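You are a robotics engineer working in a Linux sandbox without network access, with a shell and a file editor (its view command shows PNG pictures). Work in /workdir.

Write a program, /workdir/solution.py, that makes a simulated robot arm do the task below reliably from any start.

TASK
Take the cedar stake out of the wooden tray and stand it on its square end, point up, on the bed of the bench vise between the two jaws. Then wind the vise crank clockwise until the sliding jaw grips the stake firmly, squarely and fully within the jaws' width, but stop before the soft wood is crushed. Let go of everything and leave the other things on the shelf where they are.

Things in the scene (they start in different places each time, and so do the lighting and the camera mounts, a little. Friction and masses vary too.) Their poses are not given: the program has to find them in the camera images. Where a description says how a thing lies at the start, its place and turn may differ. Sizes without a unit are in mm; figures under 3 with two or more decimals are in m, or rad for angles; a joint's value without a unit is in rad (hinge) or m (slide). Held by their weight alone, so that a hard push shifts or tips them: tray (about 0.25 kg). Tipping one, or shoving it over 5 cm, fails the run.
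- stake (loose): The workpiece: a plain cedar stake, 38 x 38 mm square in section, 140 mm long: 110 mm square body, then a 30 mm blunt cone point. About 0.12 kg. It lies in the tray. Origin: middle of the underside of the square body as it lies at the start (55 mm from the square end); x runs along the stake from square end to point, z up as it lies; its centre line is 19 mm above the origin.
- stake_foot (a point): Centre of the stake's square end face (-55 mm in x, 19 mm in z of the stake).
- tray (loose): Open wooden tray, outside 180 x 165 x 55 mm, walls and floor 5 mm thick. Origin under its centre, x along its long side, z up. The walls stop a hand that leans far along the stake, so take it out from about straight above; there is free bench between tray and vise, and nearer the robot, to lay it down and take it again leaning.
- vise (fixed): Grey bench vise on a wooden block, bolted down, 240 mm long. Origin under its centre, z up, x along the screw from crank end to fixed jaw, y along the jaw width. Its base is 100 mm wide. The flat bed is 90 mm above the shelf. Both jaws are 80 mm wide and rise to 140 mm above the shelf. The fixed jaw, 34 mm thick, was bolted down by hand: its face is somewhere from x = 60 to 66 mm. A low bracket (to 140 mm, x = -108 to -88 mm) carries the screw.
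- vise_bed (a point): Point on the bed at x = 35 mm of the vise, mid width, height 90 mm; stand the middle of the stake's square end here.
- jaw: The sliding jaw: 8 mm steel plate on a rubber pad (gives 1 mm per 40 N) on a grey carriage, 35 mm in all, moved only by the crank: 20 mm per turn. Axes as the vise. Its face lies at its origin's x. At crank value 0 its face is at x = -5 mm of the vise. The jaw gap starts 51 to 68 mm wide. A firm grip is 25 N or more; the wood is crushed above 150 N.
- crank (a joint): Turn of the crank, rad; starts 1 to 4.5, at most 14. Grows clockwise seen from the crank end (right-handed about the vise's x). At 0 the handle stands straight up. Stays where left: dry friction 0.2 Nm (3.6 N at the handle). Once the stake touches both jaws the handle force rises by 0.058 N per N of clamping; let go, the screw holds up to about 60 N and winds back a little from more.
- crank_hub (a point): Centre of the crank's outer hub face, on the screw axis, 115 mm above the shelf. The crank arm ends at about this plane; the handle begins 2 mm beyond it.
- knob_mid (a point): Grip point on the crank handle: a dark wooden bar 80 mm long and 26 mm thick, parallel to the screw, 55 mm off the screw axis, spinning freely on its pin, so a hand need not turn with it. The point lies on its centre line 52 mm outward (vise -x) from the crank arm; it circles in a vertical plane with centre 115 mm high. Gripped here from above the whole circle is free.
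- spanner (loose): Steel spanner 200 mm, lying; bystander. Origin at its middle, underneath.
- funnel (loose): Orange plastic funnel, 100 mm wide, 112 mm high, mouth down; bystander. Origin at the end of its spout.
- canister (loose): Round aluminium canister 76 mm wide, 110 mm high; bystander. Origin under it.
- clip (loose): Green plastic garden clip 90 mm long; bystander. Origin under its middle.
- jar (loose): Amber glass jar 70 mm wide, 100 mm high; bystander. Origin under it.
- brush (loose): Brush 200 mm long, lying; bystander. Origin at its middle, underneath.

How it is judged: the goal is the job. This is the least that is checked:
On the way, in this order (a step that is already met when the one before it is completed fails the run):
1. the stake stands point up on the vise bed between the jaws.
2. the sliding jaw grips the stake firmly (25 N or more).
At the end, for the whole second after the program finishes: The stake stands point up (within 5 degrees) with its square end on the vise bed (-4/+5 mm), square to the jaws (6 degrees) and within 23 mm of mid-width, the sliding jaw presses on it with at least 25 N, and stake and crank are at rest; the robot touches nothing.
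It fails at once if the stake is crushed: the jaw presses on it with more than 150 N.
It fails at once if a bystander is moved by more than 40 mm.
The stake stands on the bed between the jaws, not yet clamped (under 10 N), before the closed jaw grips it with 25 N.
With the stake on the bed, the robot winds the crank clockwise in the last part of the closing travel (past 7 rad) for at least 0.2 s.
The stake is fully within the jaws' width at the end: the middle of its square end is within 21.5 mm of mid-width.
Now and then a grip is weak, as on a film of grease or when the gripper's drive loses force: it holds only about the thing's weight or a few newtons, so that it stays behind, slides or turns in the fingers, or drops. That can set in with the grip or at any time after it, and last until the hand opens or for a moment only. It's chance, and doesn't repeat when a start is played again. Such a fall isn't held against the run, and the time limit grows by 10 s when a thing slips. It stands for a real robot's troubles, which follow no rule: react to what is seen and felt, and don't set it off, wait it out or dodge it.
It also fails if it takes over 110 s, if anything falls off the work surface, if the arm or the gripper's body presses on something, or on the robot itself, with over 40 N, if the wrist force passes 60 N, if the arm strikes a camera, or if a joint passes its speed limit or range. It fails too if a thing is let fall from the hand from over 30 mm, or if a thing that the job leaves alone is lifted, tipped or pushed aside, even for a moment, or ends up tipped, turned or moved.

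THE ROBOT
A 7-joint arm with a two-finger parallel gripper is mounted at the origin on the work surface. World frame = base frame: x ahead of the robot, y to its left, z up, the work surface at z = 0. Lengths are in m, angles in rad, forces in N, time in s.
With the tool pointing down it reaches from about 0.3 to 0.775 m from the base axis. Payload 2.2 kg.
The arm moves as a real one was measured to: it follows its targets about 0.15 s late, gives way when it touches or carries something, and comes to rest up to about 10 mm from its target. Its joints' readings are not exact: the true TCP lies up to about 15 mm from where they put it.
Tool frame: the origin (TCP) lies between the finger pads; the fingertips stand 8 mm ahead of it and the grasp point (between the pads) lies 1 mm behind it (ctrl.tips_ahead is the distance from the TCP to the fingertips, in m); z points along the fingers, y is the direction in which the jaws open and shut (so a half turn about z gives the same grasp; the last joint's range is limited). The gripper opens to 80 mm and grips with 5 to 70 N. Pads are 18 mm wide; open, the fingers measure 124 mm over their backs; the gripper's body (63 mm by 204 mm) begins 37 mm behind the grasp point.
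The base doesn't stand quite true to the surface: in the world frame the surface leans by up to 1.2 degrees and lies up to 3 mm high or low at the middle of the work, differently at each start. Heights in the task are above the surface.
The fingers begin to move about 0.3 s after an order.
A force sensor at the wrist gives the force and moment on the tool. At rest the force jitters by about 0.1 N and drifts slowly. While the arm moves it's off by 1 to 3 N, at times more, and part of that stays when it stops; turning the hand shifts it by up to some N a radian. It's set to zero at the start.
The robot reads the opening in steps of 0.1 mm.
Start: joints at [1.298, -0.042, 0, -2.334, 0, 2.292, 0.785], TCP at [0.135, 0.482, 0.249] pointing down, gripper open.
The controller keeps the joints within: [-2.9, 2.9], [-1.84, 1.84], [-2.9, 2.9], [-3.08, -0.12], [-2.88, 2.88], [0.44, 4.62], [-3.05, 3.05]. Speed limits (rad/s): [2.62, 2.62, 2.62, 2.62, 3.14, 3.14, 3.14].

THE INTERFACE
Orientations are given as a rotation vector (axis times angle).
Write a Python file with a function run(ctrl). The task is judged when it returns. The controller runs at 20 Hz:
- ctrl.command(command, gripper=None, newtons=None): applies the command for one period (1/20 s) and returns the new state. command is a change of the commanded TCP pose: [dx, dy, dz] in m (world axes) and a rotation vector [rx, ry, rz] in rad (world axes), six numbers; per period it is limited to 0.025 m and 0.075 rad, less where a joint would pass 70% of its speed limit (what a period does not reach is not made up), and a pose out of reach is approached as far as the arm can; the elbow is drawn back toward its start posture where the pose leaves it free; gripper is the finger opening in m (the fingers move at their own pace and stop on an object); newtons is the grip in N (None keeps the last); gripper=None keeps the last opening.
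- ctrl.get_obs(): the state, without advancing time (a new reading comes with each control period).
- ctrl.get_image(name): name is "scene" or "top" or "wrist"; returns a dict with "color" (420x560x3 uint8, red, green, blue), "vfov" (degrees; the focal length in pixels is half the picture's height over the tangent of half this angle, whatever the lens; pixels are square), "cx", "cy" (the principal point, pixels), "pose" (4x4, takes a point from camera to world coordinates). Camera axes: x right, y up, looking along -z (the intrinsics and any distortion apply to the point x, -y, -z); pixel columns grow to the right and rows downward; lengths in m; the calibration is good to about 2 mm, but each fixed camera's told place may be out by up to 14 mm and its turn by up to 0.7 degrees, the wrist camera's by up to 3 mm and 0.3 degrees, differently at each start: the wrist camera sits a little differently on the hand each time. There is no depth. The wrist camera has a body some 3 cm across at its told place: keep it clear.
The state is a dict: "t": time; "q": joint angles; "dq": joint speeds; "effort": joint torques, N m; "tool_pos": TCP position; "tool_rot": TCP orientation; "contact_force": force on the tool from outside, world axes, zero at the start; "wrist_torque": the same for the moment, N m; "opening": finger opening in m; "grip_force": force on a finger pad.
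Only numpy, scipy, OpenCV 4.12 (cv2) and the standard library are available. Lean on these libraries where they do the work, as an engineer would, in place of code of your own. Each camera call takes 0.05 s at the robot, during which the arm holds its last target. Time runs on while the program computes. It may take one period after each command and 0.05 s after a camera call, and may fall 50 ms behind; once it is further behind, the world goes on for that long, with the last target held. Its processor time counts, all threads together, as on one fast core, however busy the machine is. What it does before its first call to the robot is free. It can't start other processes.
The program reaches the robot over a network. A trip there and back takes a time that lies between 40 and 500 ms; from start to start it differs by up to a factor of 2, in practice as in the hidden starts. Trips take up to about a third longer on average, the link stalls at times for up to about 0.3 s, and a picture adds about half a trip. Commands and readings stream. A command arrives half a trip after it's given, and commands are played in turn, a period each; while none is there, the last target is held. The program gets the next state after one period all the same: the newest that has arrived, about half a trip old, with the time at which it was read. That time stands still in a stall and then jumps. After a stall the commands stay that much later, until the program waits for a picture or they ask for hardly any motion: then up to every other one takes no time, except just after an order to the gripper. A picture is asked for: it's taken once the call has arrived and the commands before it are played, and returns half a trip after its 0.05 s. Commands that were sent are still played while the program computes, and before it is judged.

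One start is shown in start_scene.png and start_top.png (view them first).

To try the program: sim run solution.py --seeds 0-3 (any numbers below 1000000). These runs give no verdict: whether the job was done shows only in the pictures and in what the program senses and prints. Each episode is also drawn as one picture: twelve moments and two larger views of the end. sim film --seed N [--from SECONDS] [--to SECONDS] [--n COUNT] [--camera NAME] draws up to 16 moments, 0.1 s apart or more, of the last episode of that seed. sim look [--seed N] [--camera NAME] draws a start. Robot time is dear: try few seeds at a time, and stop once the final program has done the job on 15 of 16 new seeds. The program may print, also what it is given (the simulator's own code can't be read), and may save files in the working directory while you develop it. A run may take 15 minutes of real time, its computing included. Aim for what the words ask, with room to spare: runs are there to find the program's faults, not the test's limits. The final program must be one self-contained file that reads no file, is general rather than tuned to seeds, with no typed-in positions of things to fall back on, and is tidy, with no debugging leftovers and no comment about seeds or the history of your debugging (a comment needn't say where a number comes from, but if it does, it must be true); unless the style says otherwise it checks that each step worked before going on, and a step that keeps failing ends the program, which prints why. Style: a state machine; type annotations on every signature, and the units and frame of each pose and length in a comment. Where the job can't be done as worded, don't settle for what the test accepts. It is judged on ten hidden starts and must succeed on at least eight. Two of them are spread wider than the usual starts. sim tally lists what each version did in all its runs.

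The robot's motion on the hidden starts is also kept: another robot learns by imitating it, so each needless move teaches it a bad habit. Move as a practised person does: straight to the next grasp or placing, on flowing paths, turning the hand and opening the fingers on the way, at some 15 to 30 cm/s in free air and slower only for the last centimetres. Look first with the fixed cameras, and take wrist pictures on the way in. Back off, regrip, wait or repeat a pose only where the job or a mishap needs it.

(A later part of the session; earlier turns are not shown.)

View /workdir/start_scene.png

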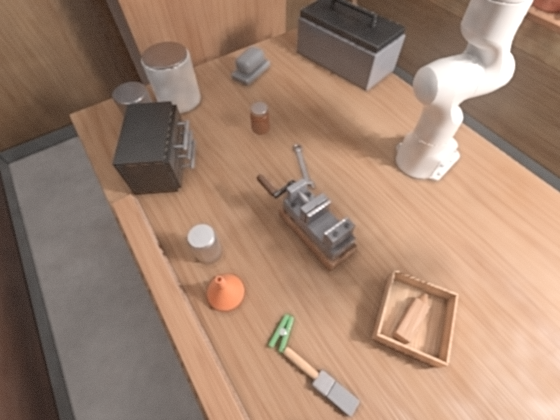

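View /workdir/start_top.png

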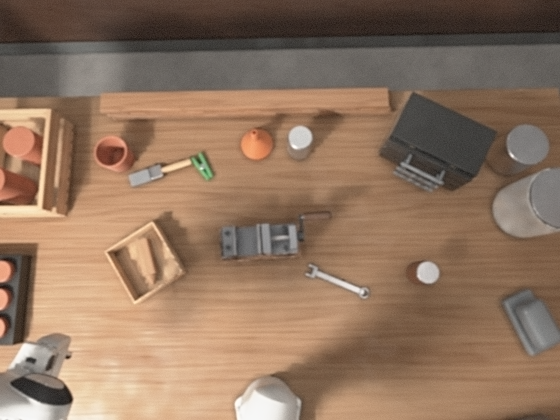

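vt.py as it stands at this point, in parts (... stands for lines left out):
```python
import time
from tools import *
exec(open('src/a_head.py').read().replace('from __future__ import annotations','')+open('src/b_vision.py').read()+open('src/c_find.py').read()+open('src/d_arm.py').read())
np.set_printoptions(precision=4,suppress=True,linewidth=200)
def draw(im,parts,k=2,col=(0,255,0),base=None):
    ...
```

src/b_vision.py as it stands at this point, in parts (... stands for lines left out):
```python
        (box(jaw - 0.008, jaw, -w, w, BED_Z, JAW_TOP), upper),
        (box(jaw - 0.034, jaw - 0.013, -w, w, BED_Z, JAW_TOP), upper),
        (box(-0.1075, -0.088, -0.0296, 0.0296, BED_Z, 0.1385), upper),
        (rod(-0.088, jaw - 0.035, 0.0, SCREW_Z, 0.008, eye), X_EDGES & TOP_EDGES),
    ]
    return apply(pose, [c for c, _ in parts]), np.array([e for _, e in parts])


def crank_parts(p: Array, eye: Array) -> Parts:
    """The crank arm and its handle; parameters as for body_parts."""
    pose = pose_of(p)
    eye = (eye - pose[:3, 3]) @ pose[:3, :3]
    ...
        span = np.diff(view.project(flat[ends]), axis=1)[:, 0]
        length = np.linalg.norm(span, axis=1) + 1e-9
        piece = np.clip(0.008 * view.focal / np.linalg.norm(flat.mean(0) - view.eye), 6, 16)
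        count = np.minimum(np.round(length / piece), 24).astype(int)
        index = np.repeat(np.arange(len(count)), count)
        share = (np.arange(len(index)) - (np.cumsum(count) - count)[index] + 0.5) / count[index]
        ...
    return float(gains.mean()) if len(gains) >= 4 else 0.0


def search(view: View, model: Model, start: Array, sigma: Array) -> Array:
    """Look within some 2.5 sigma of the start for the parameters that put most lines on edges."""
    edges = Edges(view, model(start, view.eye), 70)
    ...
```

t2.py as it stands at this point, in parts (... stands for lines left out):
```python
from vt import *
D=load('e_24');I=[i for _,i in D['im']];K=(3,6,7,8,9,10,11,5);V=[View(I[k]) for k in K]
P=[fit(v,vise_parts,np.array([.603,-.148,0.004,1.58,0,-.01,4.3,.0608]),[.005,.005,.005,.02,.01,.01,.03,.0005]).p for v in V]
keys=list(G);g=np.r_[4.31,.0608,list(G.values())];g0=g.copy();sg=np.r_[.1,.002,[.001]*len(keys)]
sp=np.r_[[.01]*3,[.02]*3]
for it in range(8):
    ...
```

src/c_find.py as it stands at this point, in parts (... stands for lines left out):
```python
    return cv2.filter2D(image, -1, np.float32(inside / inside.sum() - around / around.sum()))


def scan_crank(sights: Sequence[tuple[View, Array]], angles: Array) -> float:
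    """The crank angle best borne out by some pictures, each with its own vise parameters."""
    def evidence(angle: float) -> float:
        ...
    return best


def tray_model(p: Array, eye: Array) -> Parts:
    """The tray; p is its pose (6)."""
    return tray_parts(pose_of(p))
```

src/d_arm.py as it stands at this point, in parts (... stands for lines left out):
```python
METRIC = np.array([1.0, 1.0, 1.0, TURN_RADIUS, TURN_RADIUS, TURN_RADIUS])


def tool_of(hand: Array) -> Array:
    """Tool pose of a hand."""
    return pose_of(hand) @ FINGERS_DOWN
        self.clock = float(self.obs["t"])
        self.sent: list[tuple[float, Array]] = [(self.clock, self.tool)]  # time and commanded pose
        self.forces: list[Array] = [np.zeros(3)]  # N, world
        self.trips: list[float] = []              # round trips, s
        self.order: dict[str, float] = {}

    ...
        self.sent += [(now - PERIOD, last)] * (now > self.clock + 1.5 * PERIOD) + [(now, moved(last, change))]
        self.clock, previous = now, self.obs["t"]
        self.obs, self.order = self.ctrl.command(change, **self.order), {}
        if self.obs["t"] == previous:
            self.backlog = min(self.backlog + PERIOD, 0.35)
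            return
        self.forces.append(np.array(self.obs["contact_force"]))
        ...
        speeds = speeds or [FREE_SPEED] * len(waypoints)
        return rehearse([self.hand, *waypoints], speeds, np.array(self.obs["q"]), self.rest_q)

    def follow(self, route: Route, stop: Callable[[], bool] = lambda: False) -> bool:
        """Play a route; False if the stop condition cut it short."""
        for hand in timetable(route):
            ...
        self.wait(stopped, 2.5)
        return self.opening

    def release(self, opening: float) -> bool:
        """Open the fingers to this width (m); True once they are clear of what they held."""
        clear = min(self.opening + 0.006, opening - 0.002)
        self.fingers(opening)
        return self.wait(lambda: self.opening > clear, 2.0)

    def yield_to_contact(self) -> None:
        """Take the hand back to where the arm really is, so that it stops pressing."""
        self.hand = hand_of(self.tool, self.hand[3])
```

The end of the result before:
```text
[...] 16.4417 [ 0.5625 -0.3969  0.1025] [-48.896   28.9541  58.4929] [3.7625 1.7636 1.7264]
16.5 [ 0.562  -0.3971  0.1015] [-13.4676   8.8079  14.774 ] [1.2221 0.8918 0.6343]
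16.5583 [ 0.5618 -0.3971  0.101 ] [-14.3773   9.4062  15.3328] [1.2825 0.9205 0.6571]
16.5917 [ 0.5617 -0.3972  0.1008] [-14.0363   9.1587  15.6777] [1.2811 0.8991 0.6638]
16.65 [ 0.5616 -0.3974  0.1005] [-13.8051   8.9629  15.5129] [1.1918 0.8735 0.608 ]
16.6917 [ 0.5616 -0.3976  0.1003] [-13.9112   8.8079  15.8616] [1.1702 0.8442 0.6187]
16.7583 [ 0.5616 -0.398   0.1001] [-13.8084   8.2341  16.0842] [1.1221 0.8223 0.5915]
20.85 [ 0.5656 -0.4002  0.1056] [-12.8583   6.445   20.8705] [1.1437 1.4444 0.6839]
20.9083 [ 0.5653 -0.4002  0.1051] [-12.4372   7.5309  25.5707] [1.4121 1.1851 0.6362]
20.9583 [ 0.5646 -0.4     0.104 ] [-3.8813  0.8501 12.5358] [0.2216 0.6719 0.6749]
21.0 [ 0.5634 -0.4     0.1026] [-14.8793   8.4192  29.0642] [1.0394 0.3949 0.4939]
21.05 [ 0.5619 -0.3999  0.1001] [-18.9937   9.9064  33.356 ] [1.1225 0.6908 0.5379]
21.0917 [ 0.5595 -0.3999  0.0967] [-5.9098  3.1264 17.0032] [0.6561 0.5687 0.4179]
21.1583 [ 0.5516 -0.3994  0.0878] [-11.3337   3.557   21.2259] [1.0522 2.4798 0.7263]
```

```bash
cd /workdir; python3 - <<'E'
s=open('src/b_vision.py').read()
s=s.replace('''X_EDGES & TOP_EDGES),
    ]
''','''X_EDGES & TOP_EDGES),
    ]
    bolt, r, top = fixed + G['bx'], G['br'], G['bz']
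    for y in (-G['by'], G['by']):  # the round bolt heads, by four short tangents each
        parts += [(box(bolt - r, bolt + r, y - 0.0025, y + 0.0025, JAW_TOP, top), TOP_EDGES & ~X_EDGES),
                  (box(bolt - 0.0025, bolt + 0.0025, y - r, y + r, JAW_TOP, top), TOP_EDGES & X_EDGES)]
''').replace("G=dict(","G=dict(bx=.0195,br=.007,bz=.143,by=.021,")
s=s.replace("count = np.minimum(np.round(length / piece), 24).astype(int)","count = np.minimum(length / piece + 0.7, 24).astype(int)")
open('src/b_vision.py','w').write(s)
s=open('t2.py').read()
s=s.replace("keys=list(G);g=np.r_[4.31,.0608,list(G.values())]","keys=['bx','br','bz','by'];g=np.r_[4.28,.060,[G[k] for k in keys]]").replace("4.3,.0608","4.28,.060").replace("K[:4]","K[:2]")
open('t2.py','w').write(s)
E
python3 t2.py; cat > t14.py <<'E'
from vt import *
for s,ps in ((24,([0.61  , -0.1444,  0.0116,  1.5846,  0.0013, -0.0237,  4.276 ,  0.0646],[0.6025, -0.151 ,  0.005 ,  1.5757, -0.0047, -0.0231,  4.3013,  0.0648])),(25,([0.5341, -0.2105,  0.0122,  1.5288,  0.0063,  0.004 ,  2.2414,  0.0638],[0.5251, -0.2198,  0.0065,  1.5213,  0.0148,  0.0065,  2.2322,  0.0639]))):
  D=load(f'r_{s}')
  for k,p in zip((4,5),ps):
    v=View(D['im'][k][2]);p=np.array(p)
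    print(s,k,np.array([Edges(v,vise_parts(np.r_[p[:7],x],v.eye),8).gains().sum() for x in np.arange(.058,.068,.0005)]).round(0))
E
python3 t14.py
```

View /workdir/m.png

```text
[0.5232 0.5209 0.5197 0.6075 0.7301 0.6298 0.5951 0.609 ] [4.2826 0.0603] {'bx': 19.5, 'br': 7.4, 'bz': 143.1, 'by': 20.1}
[[ 0.6098 -0.1443  0.0119  1.5868 -0.0027 -0.0306]
 [ 0.6031 -0.1514  0.0058  1.5777  0.0053 -0.0207]
 [ 0.6049 -0.1486  0.0065  1.5813 -0.0003 -0.0196]
 [ 0.601  -0.1484  0.0052  1.5787 -0.01   -0.0133]
 [ 0.5996 -0.1489 -0.0016  1.5721  0.0064 -0.0162]
 [ 0.6043 -0.1432  0.0086  1.5858  0.0054 -0.0048]
 [ 0.6005 -0.1409  0.0086  1.5879 -0.0223  0.0011]
 [ 0.6061 -0.1402  0.0104  1.594  -0.0045 -0.0223]]
24 4 [62. 67. 71. 73. 72. 71. 64. 61. 58. 57. 57. 59. 62. 64. 64. 63. 61. 62. 59. 56. 56.]
24 5 [72. 74. 74. 74. 74. 74. 73. 72. 69. 69. 68. 69. 69. 69. 68. 68. 68. 68. 68. 69. 68.]
25 4 [53. 53. 53. 53. 52. 50. 50. 50. 51. 53. 59. 61. 61. 61. 59. 55. 52. 49. 49. 51. 54.]
25 5 [67. 68. 68. 69. 69. 70. 69. 70. 70. 72. 72. 72. 72. 72. 73. 73. 72. 71. 70. 70. 70.]
```

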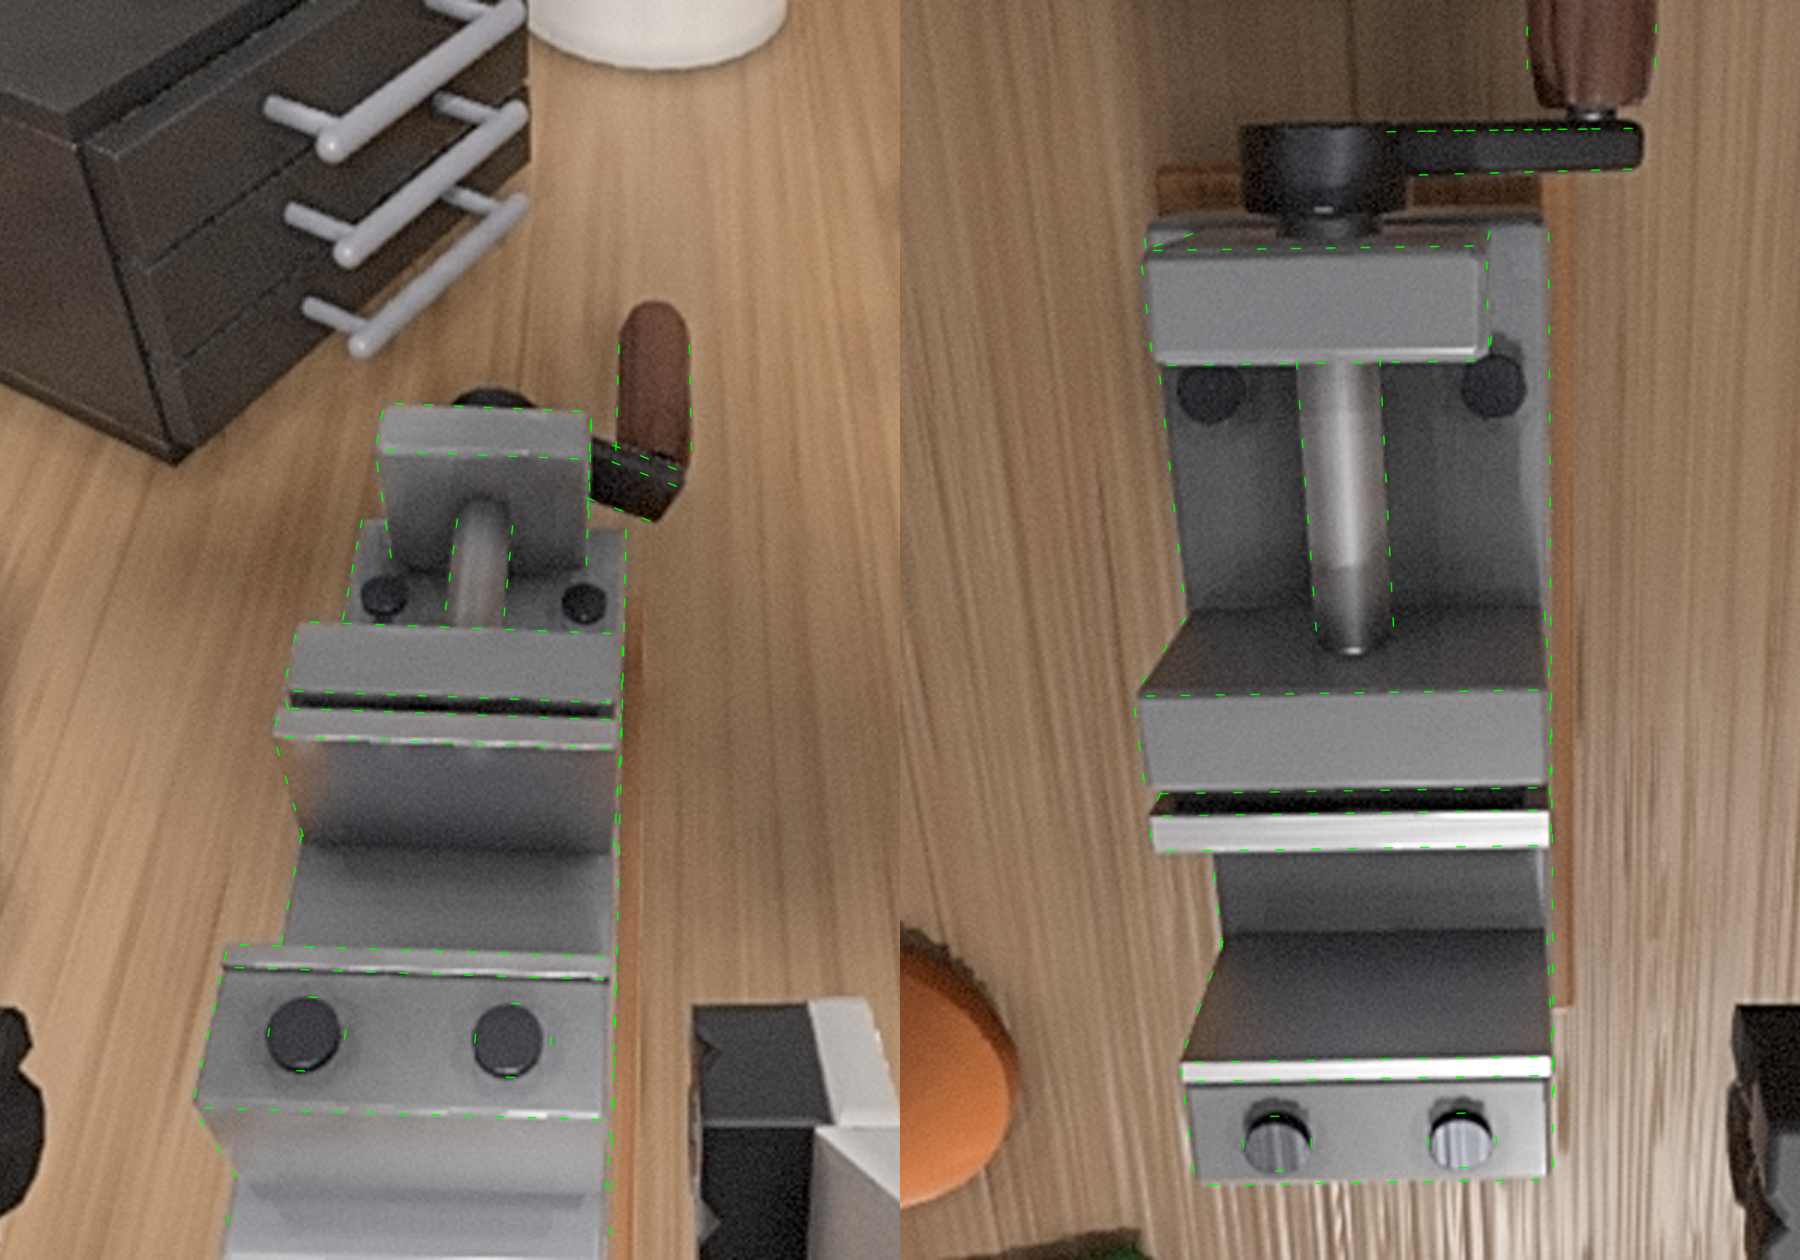

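```bash
cd /workdir; python3 - <<'E'
import re
s=open('src/b_vision.py').read()
s=s.replace("fixed + G['bx'], G['br'], G['bz']","fixed + 0.0195, 0.0074, JAW_TOP + 0.003").replace("(-G['by'], G['by'])","(-0.020, 0.020)").replace("bx=.0195,br=.007,bz=.143,by=.021,","")
s=s.replace('''def search(view''','''def evidence(view: View, parts: Parts) -> float:
    """Like support, but summed over the pieces: for models that show different lengths of edge."""
    return float((Edges(view, parts, 8).gains() - 0.1).sum())


def search(view''')
open('src/b_vision.py','w').write(s)
s=open('src/c_find.py').read()
a=s.index("def scan_crank");b=s.index("def tray_model")
s=s[:a]+'''def greyness(channels: Array) -> Array:
    """1 for colourless pixels, near 0 for wood."""
    return np.exp(-(channels[..., 1] ** 2 + channels[..., 2] ** 2) / 0.3 ** 2)


def scan_crank(sights: Sequence[tuple[View, Array]], angles: Array) -> float:
    """The crank angle best borne out by some pictures, each with its own vise parameters."""
    def merit(angle: float) -> float:
        return sum(evidence(view, join(blank(body_parts(p, view.eye)), crank_parts(np.r_[p[:6], angle], view.eye)))
                   for view, p in sights)
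    return float(max(angles, key=merit))


def find_vise(top: View) -> Fit:
    """The vise as a long grey patch, then its model; parameters as for body_parts."""
    grey = greyness(top.sample(BENCH.pixels(top, 0.125)))

    def response(yaw: float) -> Array:
        x, y = BENCH.stencil(yaw, 0.16)
        inside = (abs(x) < 0.108) & (abs(y) < 0.041)
        return contrast(grey, inside, (abs(x) < 0.135) & (abs(y) < 0.068) & ~inside)

    x, y, yaw = BENCH.best(response, np.radians(np.arange(0, 180, 7.5)), IN_REACH)[0]
    sigma = [0.006, 0.006, 0.0, 0.05, 0.0, 0.0, 0.8, 0.001]
    fits = [fit(top, body_parts, np.array([x, y, 0.0, a, 0.0, 0.0, 2.75, 0.063]), sigma)
            for a in (yaw, yaw - np.pi)]
    return max(fits, key=lambda f: f.score)


def find_crank_obstacles(sights: Sequence[tuple[View, Array]]) -> Array:
    """Points (m, vise) around the crank that look grey in every picture: metal, lids, furniture."""
    axes = np.arange(-0.30, -0.13, 0.006), np.arange(-0.198, 0.2, 0.006), np.arange(0.04, 0.175, 0.01)
    grid = np.stack(np.meshgrid(*axes, indexing="ij"), axis=-1)
    solid = ~((grid[..., 0] > HUB_X - 0.095) & (abs(grid[..., 1]) < 0.08))  # not the crank itself
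    for view, p in sights:
        pixels = view.project(apply(pose_of(p), grid)).reshape(len(grid), -1, 2)
        solid &= greyness(view.sample(pixels)).reshape(solid.shape) > 0.4
    return grid[solid]


'''+s[b:]
open('src/c_find.py','w').write(s)
s=open('src/d_arm.py').read()
a=s.index("    def follow(");b=s.index("    def wait(")
s=s[:a]+'''    def follow(self, route: Route, stop: Callable[[], bool] = never, hold: Callable[[], bool] = never) -> bool:
        """Play a route, halting briefly while `hold`; False if `stop` cut it short."""
        patience = 30
        for hand in timetable(route):
            while patience and hold():
                patience -= 1
                self.step(self.hand)
            self.step(hand)
            if stop():
                return False
        return True

    def move(self, waypoints: Sequence[Array], speeds: Sequence[float] | None = None,
             stop: Callable[[], bool] = never) -> bool:
        """Plan a route and play it."""
        return self.follow(self.plan(waypoints, speeds), stop)

'''+s[b:]
a=s.index("    def grip(")
s=s[:a]+'''    def release(self, opening: float) -> bool:
        """Stop pressing and open the fingers to this width (m); True once they are on their way."""
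        started = self.opening + 0.002
        self.fingers(opening)
        self.offset = np.r_[difference(self.tool, self.sent[-1][1])[:3].clip(-0.004, 0.004), self.offset[3:]]
        self.hand = np.r_[self.obs["tool_pos"], self.hand[3:]]
        opened = self.wait(lambda: self.opening > min(started, opening - 0.002), 2.0)
        self.free = True
        return opened

'''
s=s.replace('''def tool_of(''','''def never() -> bool:
    """A condition that is not met."""
    return False


def tool_of(''')
s=s.replace('''        self.trips: list''','''        self.fresh = True                         # whether the last command brought a new reading
        self.trips: list''').replace('''        if self.obs["t"] == previous:
''','''        self.fresh = self.obs["t"] != previous
        if not self.fresh:
''')
open('src/d_arm.py','w').write(s)
E
cat > src/e_job.py <<'E'

# ---------------------------------------------------------------------------------------------
# Choices of grasp and path
# ---------------------------------------------------------------------------------------------

GRIP_X, GRIP_Z = 0.038, 0.008  # TCP on the stake, m, stake frame: high enough to clear jaws and tray
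LEAN = np.radians(8)           # of the hand toward the stake's point
STAKE_GRIP, KNOB_GRIP = 70.0, 40.0  # N
FINGER_THICKNESS = 0.022       # m
HAND_BOXES = [(np.array([0.0, 0.0, -0.078]), np.array([0.0315, 0.102, 0.040])),     # body
              (np.array([0.078, 0.021, -0.084]), np.array([0.018, 0.018, 0.018]))]  # camera
# ^ centre and half sizes, m, tool
CLAMP_TURN = 0.56  # crank turn after both jaws touch, rad: about 70 N, between 25 N and 150 N
FIRM_TURN = 0.28   # the least that is accepted after letting go, rad: about 35 N
FRICTION_PUSH, PUSH_PER_TURN = 3.6, 0.058 * 40e3 * LEAD  # at the handle: N, and N/rad when clamping


def standing(vise: Array, x: float, y: float = 0.0, turn: float = 0.0) -> Array:
    """Pose of the stake upright on the bed at x, y (m, vise), turned about its own axis."""
    return pose_of(vise) @ pose_of([x, y, BED_Z - STAKE_FOOT, np.pi + turn, -np.pi / 2, 0.0])


def bite_angle(fixed_face: float) -> float:
    """Crank angle at which both jaws touch the stake, for a fixed jaw face at this x (m, vise)."""
    return (fixed_face - STAKE_SIDE - JAW_AT_ZERO) / LEAD


def hand_clearance(tool: Array, points: Array) -> float:
    """Least distance (m, negative inside) from the hand's body or camera to some points."""
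    local = (points - tool[:3, 3]) @ tool[:3, :3]
    gaps = [abs(local - centre) - half for centre, half in HAND_BOXES]
    return float(min((np.linalg.norm(np.maximum(g, 0.0), axis=1) + np.minimum(g.max(axis=1), 0.0)).min(initial=1.0)
                     for g in gaps))


def knob_tool(crank: float, lean: Array) -> Array:
    """Tool pose in the vise frame that holds the handle, camera outward.

    The handle spins freely, so the hand may lean about it: by lean[0] + lean[1] * sin(crank).
    """
    roll = lean[0] + lean[1] * np.sin(crank)
    return pose_of([*knob_point(crank), np.pi, 0.0, roll]) @ FINGERS_DOWN @ shift(0.0, 0.0, 0.001)


def choose_lean(obstacles: Array) -> Array:
    """The least lean for knob_tool that keeps the hand clear of some points (m, vise) all round."""
    def merit(lean: Array) -> float:
        clear = min(hand_clearance(knob_tool(a, lean), obstacles) for a in np.radians(np.arange(75, 286, 21)))
        return min(clear, 0.02) - 0.01 * abs(lean[0]) - 0.015 * lean[1]

    upright = np.zeros(2)
    if merit(upright) >= 0.02:
        return upright
    return max((np.radians([mean, swing]) for mean in range(-12, 31, 6) for swing in (0, 10, 20)), key=merit)


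def finger_gaps(stake: Array, tray: Array) -> Array:
    """Gap (m) to leave between each finger and the stake (its +y, -y side) to miss the tray's walls."""
    to_tray = np.linalg.inv(tray) @ stake
    gaps = np.arange(0.010, 0.0029, -0.001)
    result = []
    for side in (1, -1):
        backs = [[[GRIP_X + dx, side * (STAKE_SIDE / 2 + gap + FINGER_THICKNESS), 0.0] for dx in (-0.008, 0.015)]
                 for gap in gaps]
        fits = (abs(apply(to_tray, backs)[..., :2]) < TRAY_HALF - TRAY_WALL - 0.002).all(axis=(1, 2))
        result.append(gaps[fits.argmax()] if fits.any() else gaps[-1])
    return np.array(result)


class ClampGauge:
    """Estimates the crank angle at which the jaws bite, from the measured gap and the handle force."""

    def __init__(self, expected: float) -> None:
        self.expected = expected  # from the picture, rad
        self.bite = expected      # best estimate, rad
        self.samples: list[tuple[float, float, float]] = []  # angle (rad), push (N), weight

    def add(self, angle: float, push: float, advance: float) -> None:
        """Take in the push along the circle (N) at a crank angle, `advance` rad after the last."""
        if angle < bite_angle(0.060) - 1.5 or advance <= 0:
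            return
        self.samples.append((angle, push, min(advance / 0.15, 1.0)))
        angles, pushes, weights = np.array(self.samples).T
        options = np.arange(bite_angle(0.059), bite_angle(0.067), 0.02)
        rest = pushes - FRICTION_PUSH - PUSH_PER_TURN * np.maximum(angles - options[:, None], 0.0)
        level = rest @ weights / (weights.sum() + 1.0)
        misfit = (rest - level[:, None]) ** 2 @ weights + level ** 2
        prior = np.exp(-0.5 * ((options - self.expected) / 0.13) ** 2) + 1e-4
        self.bite = float(options[(np.log(prior) - 0.5 * misfit).argmax()])

    def extra_push(self) -> float:
        """How much harder the handle went at the last than while it ran free, N."""
        angles, pushes, _ = np.array(self.samples or [(0.0, 0.0, 0.0)]).T
        free = pushes[angles < self.bite]
        last = pushes[angles > angles.max() - 0.1]
        return float(last.mean() - (np.median(free) if len(free) > 3 else FRICTION_PUSH))


# ---------------------------------------------------------------------------------------------
# The job
# ---------------------------------------------------------------------------------------------

class State(Enum):
    """The steps of the job; each has a method of the same name in Job."""
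    SURVEY = auto()      # find everything with the fixed cameras
    REACH = auto()       # go above the stake and measure it with the wrist camera
    GRASP = auto()       # go down and close the fingers
    CARRY = auto()       # lift, turn upright, and measure the vise on the way in
    PLACE = auto()       # lower between the jaws and let go
    INSPECT = auto()     # look at stake and crank from above
    TAKE_CRANK = auto()  # grip the handle
    WIND = auto()        # wind until the stake is firmly clamped, and let go
    RELOCATE = auto()    # find a stake that was lost
    DONE = auto()


class Failure(Exception):
    """The job cannot go on."""


class Job:
    """The state machine. Every step checks its result and names the step that follows."""

    TRIES = 5          # of any one step
    TIME_LIMIT = 104.0  # s

    def __init__(self, ctrl: Any) -> None:
        self.arm = Arm(ctrl)
        self.trouble = ""                     # the last thing that went wrong
        self.mount = np.eye(4)                # wrist camera to tool
        self.vise = np.zeros(8)               # parameters as for body_parts, world
        self.tray = np.eye(4)                 # pose
        self.stake = np.eye(4)                # pose while it is not held
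        self.held = np.zeros(6)               # the stake in the frame of pose_of(hand)
        self.obstacles = np.zeros((0, 3))     # around the crank, m, vise
        self.lean = np.zeros(2)               # for knob_tool
        self.lift: Route | None = None        # planned while the fingers close
        self.gauge = ClampGauge(0.0)
        self.spot = BED_X                     # where the stake goes, x in m, vise

    def run(self) -> None:
        """Step through the states until the job is done or a step keeps failing."""
        state, visits = State.SURVEY, dict.fromkeys(State, 0)
        while state is not State.DONE:
            visits[state] += 1
            if visits[state] > self.TRIES + 2 * (state is State.INSPECT):
                raise Failure(f"{state.name} keeps failing: {self.trouble}")
            if self.arm.obs["t"] > self.TIME_LIMIT:
                raise Failure(f"out of time at {state.name}: {self.trouble}")
            state = getattr(self, state.name.lower())()

    def retry(self, trouble: str, state: State) -> State:
        """Note what went wrong and go on with the given state."""
        self.trouble = trouble
        print(f"{self.arm.obs['t']:.1f} s: {trouble}")
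        return state

    # -- helpers --------------------------------------------------------------------------------

    def wrist_view(self) -> tuple[View, Array, Parts]:
        """A wrist picture, the tool pose at which it was taken, and the fingers that block it."""
        view = self.arm.look("wrist")
        tool = view.pose @ np.linalg.inv(self.mount)
        return view, tool, finger_parts(tool, self.arm.opening)

    def crank_heading(self) -> float:
        """Yaw of a hand whose camera side faces along the vise toward the crank, rad, world."""
        return self.vise[3] - np.pi

    def grasp_hand(self, sideways: float = 0.0) -> Array:
        """The hand that takes the stake where it lies, moved along the stake's y by `sideways` (m)."""
        tool = self.stake @ pose_of([GRIP_X, sideways, GRIP_Z, 0.0, LEAN, 0.0]) @ FINGERS_DOWN
        return hand_of(tool, np.arctan2(tool[1, 3], tool[0, 3]) + np.pi / 4)

    def place_hand(self) -> Array:
        """The hand that stands the held stake on its spot."""
        pose = standing(self.vise, self.spot) @ np.linalg.inv(pose_of(self.held))
        return params_of(pose, self.crank_heading())

    def knob_hand(self, crank: float) -> Array:
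        """The hand that holds the handle at this crank angle."""
        return hand_of(pose_of(self.vise) @ knob_tool(crank, self.lean), self.crank_heading())

    def stake_lost(self) -> bool:
        """Whether the fingers have closed past the stake's width."""
        return self.arm.opening < STAKE_SIDE - 0.004

    def plan_carry(self) -> Route:
        """The route up and over to the vise that is easiest on the joints, the last above all."""
        arm, place, vise = self.arm, self.place_hand(), pose_of(self.vise)
        clear = raised(arm.hand, 0.12)
        clear[4] -= 0.15
        best: tuple[float, Route] | None = None
        for back, out, pitch, yaw, radius, share in ((0.09, 0.05, 60, 10, 0.50, 0.6), (0.09, 0.05, 60, 10, 0.62, 0.8),
                                                     (0.08, 0.08, 60, 0, 0.64, 0.85), (0.10, 0.04, 52, 5, 0.56, 0.7),
                                                     (0.10, 0.06, 62, 20, 0.60, 0.5)):
            look = np.r_[apply(vise, [BED_X + back, -out, 0.262]), place[3] + np.radians(yaw), -np.radians(pitch), 0]
            middle = clear + (look - clear) * [0.5, 0.5, 0.75, share, 0.4, 0.5]
            middle[:2] *= max(1.0, radius / np.hypot(*middle[:2]))
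            route = arm.plan([raised(arm.hand, 0.05), clear, middle, look])
            rest = rehearse([look, raised(place, 0.065), place], [0.25, 0.1], route.end_q, arm.rest_q)
            if best is None or route.effort + rest.effort < best[0]:
                best = route.effort + rest.effort, route
        dbg('carry', best[0], best[1].end_q)
        return best[1]

    def measure_held(self, view: View, tool: Array, fingers: Parts) -> None:
        """Update where the stake sits in the hand; it may have turned or slid in a weak grip."""
        def model(p: Array, eye: Array) -> Parts:
            return join(stake_parts(tool @ FINGERS_DOWN @ pose_of(p), eye), fingers)

        found = fit(view, model, self.held, [0.003, 0.002, 0.003, 0.005, 0.008, 0.005])
        dbg('held', self.held, found)
        self.held = found.p

    def measure_vise(self, view: View, blocking: Parts) -> float:
        """Measure the vise and its gap from the way in; returns the support for the result."""
        def model(p: Array, eye: Array) -> Parts:
            return join(vise_parts(p, eye), blocking)

        rough = fit(view, model, self.vise, [0.012, 0.012, 0.008, 0.025, 0.0, 0.0, 0.0, 0.0]).p
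        rough = fit(view, model, rough, [0.003, 0.003, 0.003, 0.01, 0.012, 0.012, 0.08, 0.0]).p
        sigma = np.array([0.003, 0.003, 0.003, 0.01, 0.012, 0.012, 0.08, 0.002])
        faces = np.arange(0.0595, 0.0666, 0.0005)
        rough[7] = max(faces, key=lambda x: evidence(view, model(np.r_[rough[:7], x], view.eye)))
        found = refine(view, model, rough, rough, sigma)
        dbg('vise', self.vise, found)
        if found.score > 0.2:
            self.vise = found.p
        return found.score

    # -- states ---------------------------------------------------------------------------------

    def survey(self) -> State:
        """Find vise, crank, tray and stake with the fixed cameras."""
        self.mount = np.linalg.inv(self.arm.tool) @ self.arm.look("wrist").pose
        top, scene = self.arm.look("top"), self.arm.look("scene")
        vise, tray = find_vise(top), find_tray(top)
        if min(vise.score, tray.score) < 0.12:
            return self.retry("cannot see the vise or the tray", State.SURVEY)
        aside = fit(scene, body_parts, vise.p, [0.012, 0.012, 0.004, 0.015, 0.0, 0.0, 0.0, 0.0])
        sights = [(top, vise.p), (scene, aside.p)]
        self.vise = np.r_[vise.p[:6], scan_crank(sights, np.arange(0.6, 5.0, 0.12)), 0.063]
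        self.obstacles = find_crank_obstacles(sights)
        self.tray = pose_of(tray.p)
        self.stake = pose_of(find_stake_in_tray(top, scene, tray.p))
        return State.REACH

    def reach(self) -> State:
        """Go above the stake and measure it together with the tray, whose rim tells height and tilt."""
        self.arm.fingers(STAKE_SIDE + 0.020)
        self.arm.move([raised(self.grasp_hand(), 0.11)])
        view, _, fingers = self.wrist_view()
        before = params_of(self.stake)
        stake = fit(view, lambda p, eye: join(stake_parts(pose_of(p), eye), fingers), before,
                    [0.013, 0.013, 0.008, 0.07, 0.0, 0.0])
        tray = fit(view, lambda p, eye: join(tray_model(p, eye), fingers),
                   params_of(self.tray) + np.r_[stake.p[:3] - before[:3], 0.0, 0.0, 0.0],
                   [0.005, 0.005, 0.004, 0.03, 0.01, 0.01])

        def poses(p: Array) -> tuple[Array, Array]:
            return pose_of(p), pose_of(p) @ pose_of([p[6], p[7], TRAY_WALL + STAKE_SIDE / 2, p[8], 0.0, 0.0])

        inside = params_of(np.linalg.inv(pose_of(tray.p)) @ pose_of(stake.p))[[0, 1, 3]]
        both = fit(view, lambda p, eye: join(tray_parts(poses(p)[0]), stake_parts(poses(p)[1], eye), fingers),
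                   np.r_[tray.p, inside], [0.001, 0.001, 0.001, 0.005, 0.005, 0.005, 0.002, 0.002, 0.02])
        dbg('stake', before, stake, tray, both.score)
        if stake.score < 0.12:
            return self.retry("the stake is not where it was seen", State.RELOCATE)
        self.tray, self.stake = poses(both.p)
        return State.GRASP

    def grasp(self) -> State:
        """Go down beside the stake and close the fingers on it."""
        arm = self.arm
        gaps = finger_gaps(self.stake, self.tray)
        hand = self.grasp_hand((gaps[0] - gaps[1]) / 2)
        arm.fingers(STAKE_SIDE + gaps.sum())
        calm = arm.force(8)
        dbg('gaps', gaps)
        if not arm.move([raised(hand, 0.045), hand], [0.2, 0.09], lambda: (arm.force() - calm)[2] > 9.0):
            arm.move([raised(hand, 0.11)])
            return self.retry("the hand met something on the way down", State.REACH)
        arm.fingers(0.0, STAKE_GRIP)
        arm.step(hand)
        self.held = params_of(np.linalg.inv(pose_of(hand)) @ self.stake)
        self.lift = self.plan_carry()
        if not arm.wait(lambda: arm.opening < STAKE_SIDE + 0.004, 2.0):
            arm.release(0.075)
            arm.move([raised(hand, 0.11)])
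            return self.retry("the fingers did not close on the stake", State.REACH)
        self.held = params_of(np.linalg.inv(arm.tool @ FINGERS_DOWN) @ self.stake) * [1, 0, 1, 0, 1, 0]
        dbg('gripped', difference(arm.tool, tool_of(hand)), arm.force())
        return State.CARRY

    def carry(self) -> State:
        """Bring the stake, nearly upright, to just short of the vise and measure both."""
        arm = self.arm
        if not arm.follow(self.lift, self.stake_lost):
            return self.retry("the stake slipped out of the fingers", State.RELOCATE)
        view, tool, fingers = self.wrist_view()
        if self.stake_lost():
            return self.retry("the stake slipped out of the fingers", State.RELOCATE)
        dbg('q', arm.obs['q'], arm.opening, arm.obs['grip_force'])
        self.measure_held(view, tool, fingers)
        stake = stake_parts(tool @ FINGERS_DOWN @ pose_of(self.held), view.eye)
        if self.measure_vise(view, blank(join(stake, fingers))) <= 0.2:
            self.lift = arm.plan([raised(arm.hand, 0.015)])
            return self.retry("cannot make out the vise from the wrist", State.CARRY)
        self.gauge = ClampGauge(bite_angle(self.vise[7]))
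        sliding, fixed = JAW_AT_ZERO + LEAD * self.vise[6], self.vise[7]
        margin = STAKE_SIDE / 2 + min(0.009, (fixed - sliding - STAKE_SIDE) / 2)
        self.spot = min(max(BED_X, sliding + margin), fixed - margin)
        return State.PLACE

    def place(self) -> State:
        """Lower the stake between the jaws until it meets the bed, and let go."""
        arm, hand, along = self.arm, self.place_hand(), pose_of(self.vise)[:3, 0]
        depth = JAW_TOP - BED_Z
        calm = arm.force(6)
        arm.focus = apply(FINGERS_DOWN @ pose_of(self.held), [STAKE_FOOT, 0.0, 0.0])

        def height() -> float:
            return float(apply(arm.tool, arm.focus)[2] - apply(tool_of(hand), arm.focus)[2])

        def touched() -> bool:
            arm.free = height() > 0.015
            limit = 5.0 if arm.free else 2.5
            return self.stake_lost() or (height() < depth + 0.015 and (arm.force(2) - calm)[2] > limit)

        def off_line() -> bool:
            return depth + 0.003 < arm.hand[2] - hand[2] < depth + 0.008 and abs(arm.miss @ along) > 0.0025

        route = arm.plan([raised(hand, h) for h in (depth + 0.022, depth - 0.003, 0.012, -0.007)],
                         [0.25, 0.05, 0.1, 0.035])
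        if arm.follow(route, touched, off_line):
            arm.wait(touched, arm.lag + 0.1)
        reached = height()
        dbg('placed', self.spot, reached, arm.force(2) - calm, difference(arm.tool, tool_of(hand)), arm.obs['wrist_torque'])
        arm.focus = np.zeros(3)
        if self.stake_lost():
            return self.retry("the stake slipped out of the fingers at the vise", State.RELOCATE)
        if reached > 0.03:
            raise Failure("the stake met the top of a jaw")
        if not arm.release(0.07):
            raise Failure("the fingers do not open")
        return State.INSPECT

    def inspect(self) -> State:
        """Rise over the vise and see how stake and crank stand."""
        arm, vise = self.arm, pose_of(self.vise)
        over = np.r_[apply(vise, [-0.095, 0.0, 0.32]), self.crank_heading(), 0.0, 0.0]
        arm.move([raised(arm.hand, 0.07), over])
        view, _, fingers = self.wrist_view()

        def whole(p: Array, eye: Array) -> Parts:
            return join(vise_parts(p, eye), blank(stake_parts(standing(p, self.spot), eye)), fingers)

        found = fit(view, whole, self.vise, [0.007, 0.007, 0.006, 0.015, 0.0, 0.0, 0.0, 0.0])
        found = fit(view, whole, found.p, [0.002, 0.002, 0.003, 0.008, 0.012, 0.012, 0.12, 0.0])
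        self.vise = found.p
        blocking = join(blank(vise_parts(self.vise, view.eye)), fingers)
        stake = fit(view, lambda p, eye: join(stake_parts(standing(self.vise, *p), eye), blocking),
                    np.array([self.spot, 0.0, 0.0]), [0.005, 0.008, 0.05])
        dbg('inspect', found, stake, self.gauge.expected, self.gauge.bite)
        if stake.score < 0.3:
            return self.retry("the stake does not stand between the jaws", State.RELOCATE)
        self.spot = stake.p[0]
        if self.vise[6] > self.gauge.bite + FIRM_TURN:
            return State.DONE
        return State.TAKE_CRANK

    def take_crank(self) -> State:
        """Come down on the handle and grip it."""
        arm = self.arm
        self.lean = choose_lean(self.obstacles)
        hand = self.knob_hand(self.vise[6])
        above = hand_of(tool_of(hand) @ shift(0.0, 0.0, -0.045), hand[3])
        arm.fingers(KNOB_THICKNESS + 0.024)
        calm = arm.force(6)
        if not arm.move([above, hand], [FREE_SPEED, 0.09], lambda: np.linalg.norm(arm.force() - calm) > 10.0):
            return self.retry("the hand met something on the way to the handle", State.INSPECT)
        arm.fingers(0.0, KNOB_GRIP)
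        arm.wait(lambda: arm.opening < KNOB_THICKNESS + 0.016, 2.0)
        arm.free = False
        if not arm.wait(lambda: arm.opening < KNOB_THICKNESS + 0.003, 1.0):
            arm.release(0.06)
            return self.retry("the fingers did not close on the handle", State.INSPECT)
        dbg('knob', np.degrees(self.lean), arm.force())
        return State.WIND

    def wind(self) -> State:
        """Turn the crank clockwise until the gauge says that the clamp is firm, and let go."""
        arm, gauge, vise = self.arm, self.gauge, pose_of(self.vise)
        wanted = angle = self.vise[6]                      # commanded and measured crank angle, rad
        centre = np.array([0.0, SCREW_Z])                  # of the measured circle: y, z in m, vise
        track: list[Array] = []                            # measured TCP: y, z in m, vise
        plan = [(arm.clock, wanted)]                       # time and commanded angle
        give = np.zeros(3)                                 # shift that eases side loads, m, vise
        speed, behind, trouble = 0.0, 0.0, "the crank does not reach its goal"  # rad/s, rad
        deadline = arm.clock + 15.0
        dbg0(arm, vise, 'w0')
        while arm.clock < deadline:
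            left = gauge.bite + CLAMP_TURN - (wanted - behind)
            limit = np.interp(wanted - behind, [bite_angle(0.060) - 0.7, bite_angle(0.060) - 0.2], [2.4, 1.3])
            speed = min(speed + 0.3, limit, np.interp(left, [0.0, 0.01, 0.5, 1.1, 2.0], [0.0, 0.4, 0.6, 1.3, 2.4]))
            if arm.fresh or wanted < bite_angle(0.060):
                wanted += speed * PERIOD
            hand = self.knob_hand(wanted)
            hand[:3] += vise[:3, :3] @ give
            arm.step(hand)
            plan.append((arm.clock, wanted))
            if not arm.fresh:
                continue
            track.append(((arm.obs["tool_pos"] - vise[:3, 3]) @ vise[:3, :3])[1:])
            spokes = np.array(track) - centre
            radii = np.linalg.norm(spokes, axis=1)
            spokes /= radii[:, None]
            centre = centre + np.linalg.solve(spokes.T @ spokes + 0.5 * np.eye(2), spokes.T @ (radii - CRANK_RADIUS))
            advance = wrap(np.arctan2(-spokes[-1, 0], spokes[-1, 1]) - angle)
            angle += advance
            behind += 0.3 * (np.interp(arm.obs["t"] - arm.lag, *np.array(plan).T) - angle - behind)
            force = arm.force(1) @ vise[:3, :3]  # N, vise
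            outward = np.array([0.0, -np.sin(angle), np.cos(angle)])
            give += 4e-5 * (outward * (force @ outward) + [force[0] / 2, 0.0, 0.0])
            if abs(arm.opening - KNOB_THICKNESS) > 0.0035 or abs(radii[-1] - CRANK_RADIUS) > 0.006:
                trouble = "the handle slipped in the fingers"
                break
            if np.linalg.norm(arm.force(2)) > 28.0:
                trouble = "the hand met something while winding"
                break
            gauge.add(angle, force[1] * np.cos(angle) + force[2] * np.sin(angle), advance)
            if angle > gauge.bite + CLAMP_TURN - 0.08:
                trouble = ""
                break
        dbg0(arm, vise, 'w1')
        dbg('wound', angle, wanted, gauge.expected, gauge.bite, gauge.extra_push(), give, centre)
        self.vise[6] = angle
        if not arm.release(0.06):
            raise Failure("the fingers do not open")
        return self.retry(trouble, State.INSPECT) if trouble else State.INSPECT

    def relocate(self) -> State:
        arm = self.arm
        arm.fingers(0.06)
        arm.move([np.r_[arm.hand[:2], 0.33, arm.hand[3], 0.0, 0.0]])
        arm.wait(never, 0.5)
        for name in ("wrist", "top", "scene"):
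            arm.look(name)
        raise Failure("lost")


def run(ctrl: Any) -> None:
    """Do the job, and say how it ended."""
    try:
        Job(ctrl).run()
        print("Done: the stake stands clamped in the vise.")
    except Failure as failure:
        print(f"Stopped: {failure}")
E
cat >> src/z_dev.py <<'E'
np.set_printoptions(precision=4, suppress=True, linewidth=250)
def dbg(*a):
    print('%.1f' % _A[0].obs['t'], *[(f'{x.p} s={x.score:.2f}' if isinstance(x, Fit) else round(float(x), 4) if isinstance(x, (float, np.floating)) else x) for x in a]); _A[0].ctrl.D.setdefault('dbg', []).append(tuple((x.p.copy(), x.score) if isinstance(x, Fit) else x.copy() if hasattr(x, 'copy') else x for x in a))
def dbg0(arm, V, k): arm.ctrl.D[k] = len(arm.ctrl.D['log']); arm.ctrl.D['V'] = V
E
cat > t15.py <<'E'
from vt import *
exec(open('src/e_job.py').read());O=[]
for s in list(range(900,908))+list(range(20,32)):
    D=load(f'p_{s}');top,sc=View(D['top']),View(D['scene']);v=find_vise(top)
    aside = fit(sc, body_parts, v.p, [0.012, 0.012, 0.004, 0.015, 0.0, 0.0, 0.0, 0.0]);t=time.process_time()
    P=find_crank_obstacles([(top,v.p),(sc,aside.p)]);t1=time.process_time();l=choose_lean(P);t2=time.process_time()
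    cl=lambda l:min(hand_clearance(knob_tool(a,l),P) for a in np.arange(0,6.3,.1))
    print(s,len(P),np.degrees(l),'%.3f %.3f'%(cl([0,0]),cl(l)),'%.3f %.3f'%(t1-t,t2-t1))
    o=cv2.resize(D['top']['color'][...,::-1],None,fx=2,fy=2)
    for p in P[np.argsort(P[:,2])]:
        u=top.project(apply(pose_of(v.p),p))*2;cv2.circle(o,(int(u[0]),int(u[1])),1,cv2.applyColorMap(np.uint8([[(p[2]-.04)/.13*255]]),cv2.COLORMAP_JET)[0,0].tolist(),-1)
    b=top.project(apply(pose_of(v.p),[-.17,0,.11])).astype(int)*2;O.append(o[b[1]-170:b[1]+170,b[0]-150:b[0]+150])
cv2.imwrite('m.png',grid(O,5))
E
python3 t15.py
```

View /workdir/m.png

```text
900 3398 [30. 20.] -0.030 0.014 0.003 0.116
901 17 [0. 0.] 0.041 0.041 0.003 0.000
902 2 [0. 0.] 0.074 0.074 0.003 0.000
903 42 [0. 0.] 0.047 0.047 0.003 0.000
904 1145 [30. 20.] -0.010 0.021 0.003 0.046
905 52 [0. 0.] 0.079 0.079 0.003 0.001
906 178 [0. 0.] 0.021 0.021 0.003 0.001
907 0 [0. 0.] 1.000 1.000 0.003 0.000
20 0 [0. 0.] 1.000 1.000 0.003 0.000
21 0 [0. 0.] 1.000 1.000 0.003 0.000
22 665 [-12.  20.] -0.008 0.004 0.003 0.031
23 2 [0. 0.] 0.095 0.095 0.003 0.000
24 2226 [30. 10.] -0.011 0.018 0.003 0.085
25 2237 [18. 20.] -0.030 0.006 0.003 0.080
26 586 [0. 0.] 0.024 0.024 0.003 0.001
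27 273 [24.  0.] 0.001 0.026 0.003 0.019
28 0 [0. 0.] 1.000 1.000 0.003 0.000
29 0 [0. 0.] 1.000 1.000 0.003 0.000
30 1488 [0. 0.] 0.012 0.012 0.003 0.059
31 636 [18.  0.] 0.012 0.021 0.003 0.031
```

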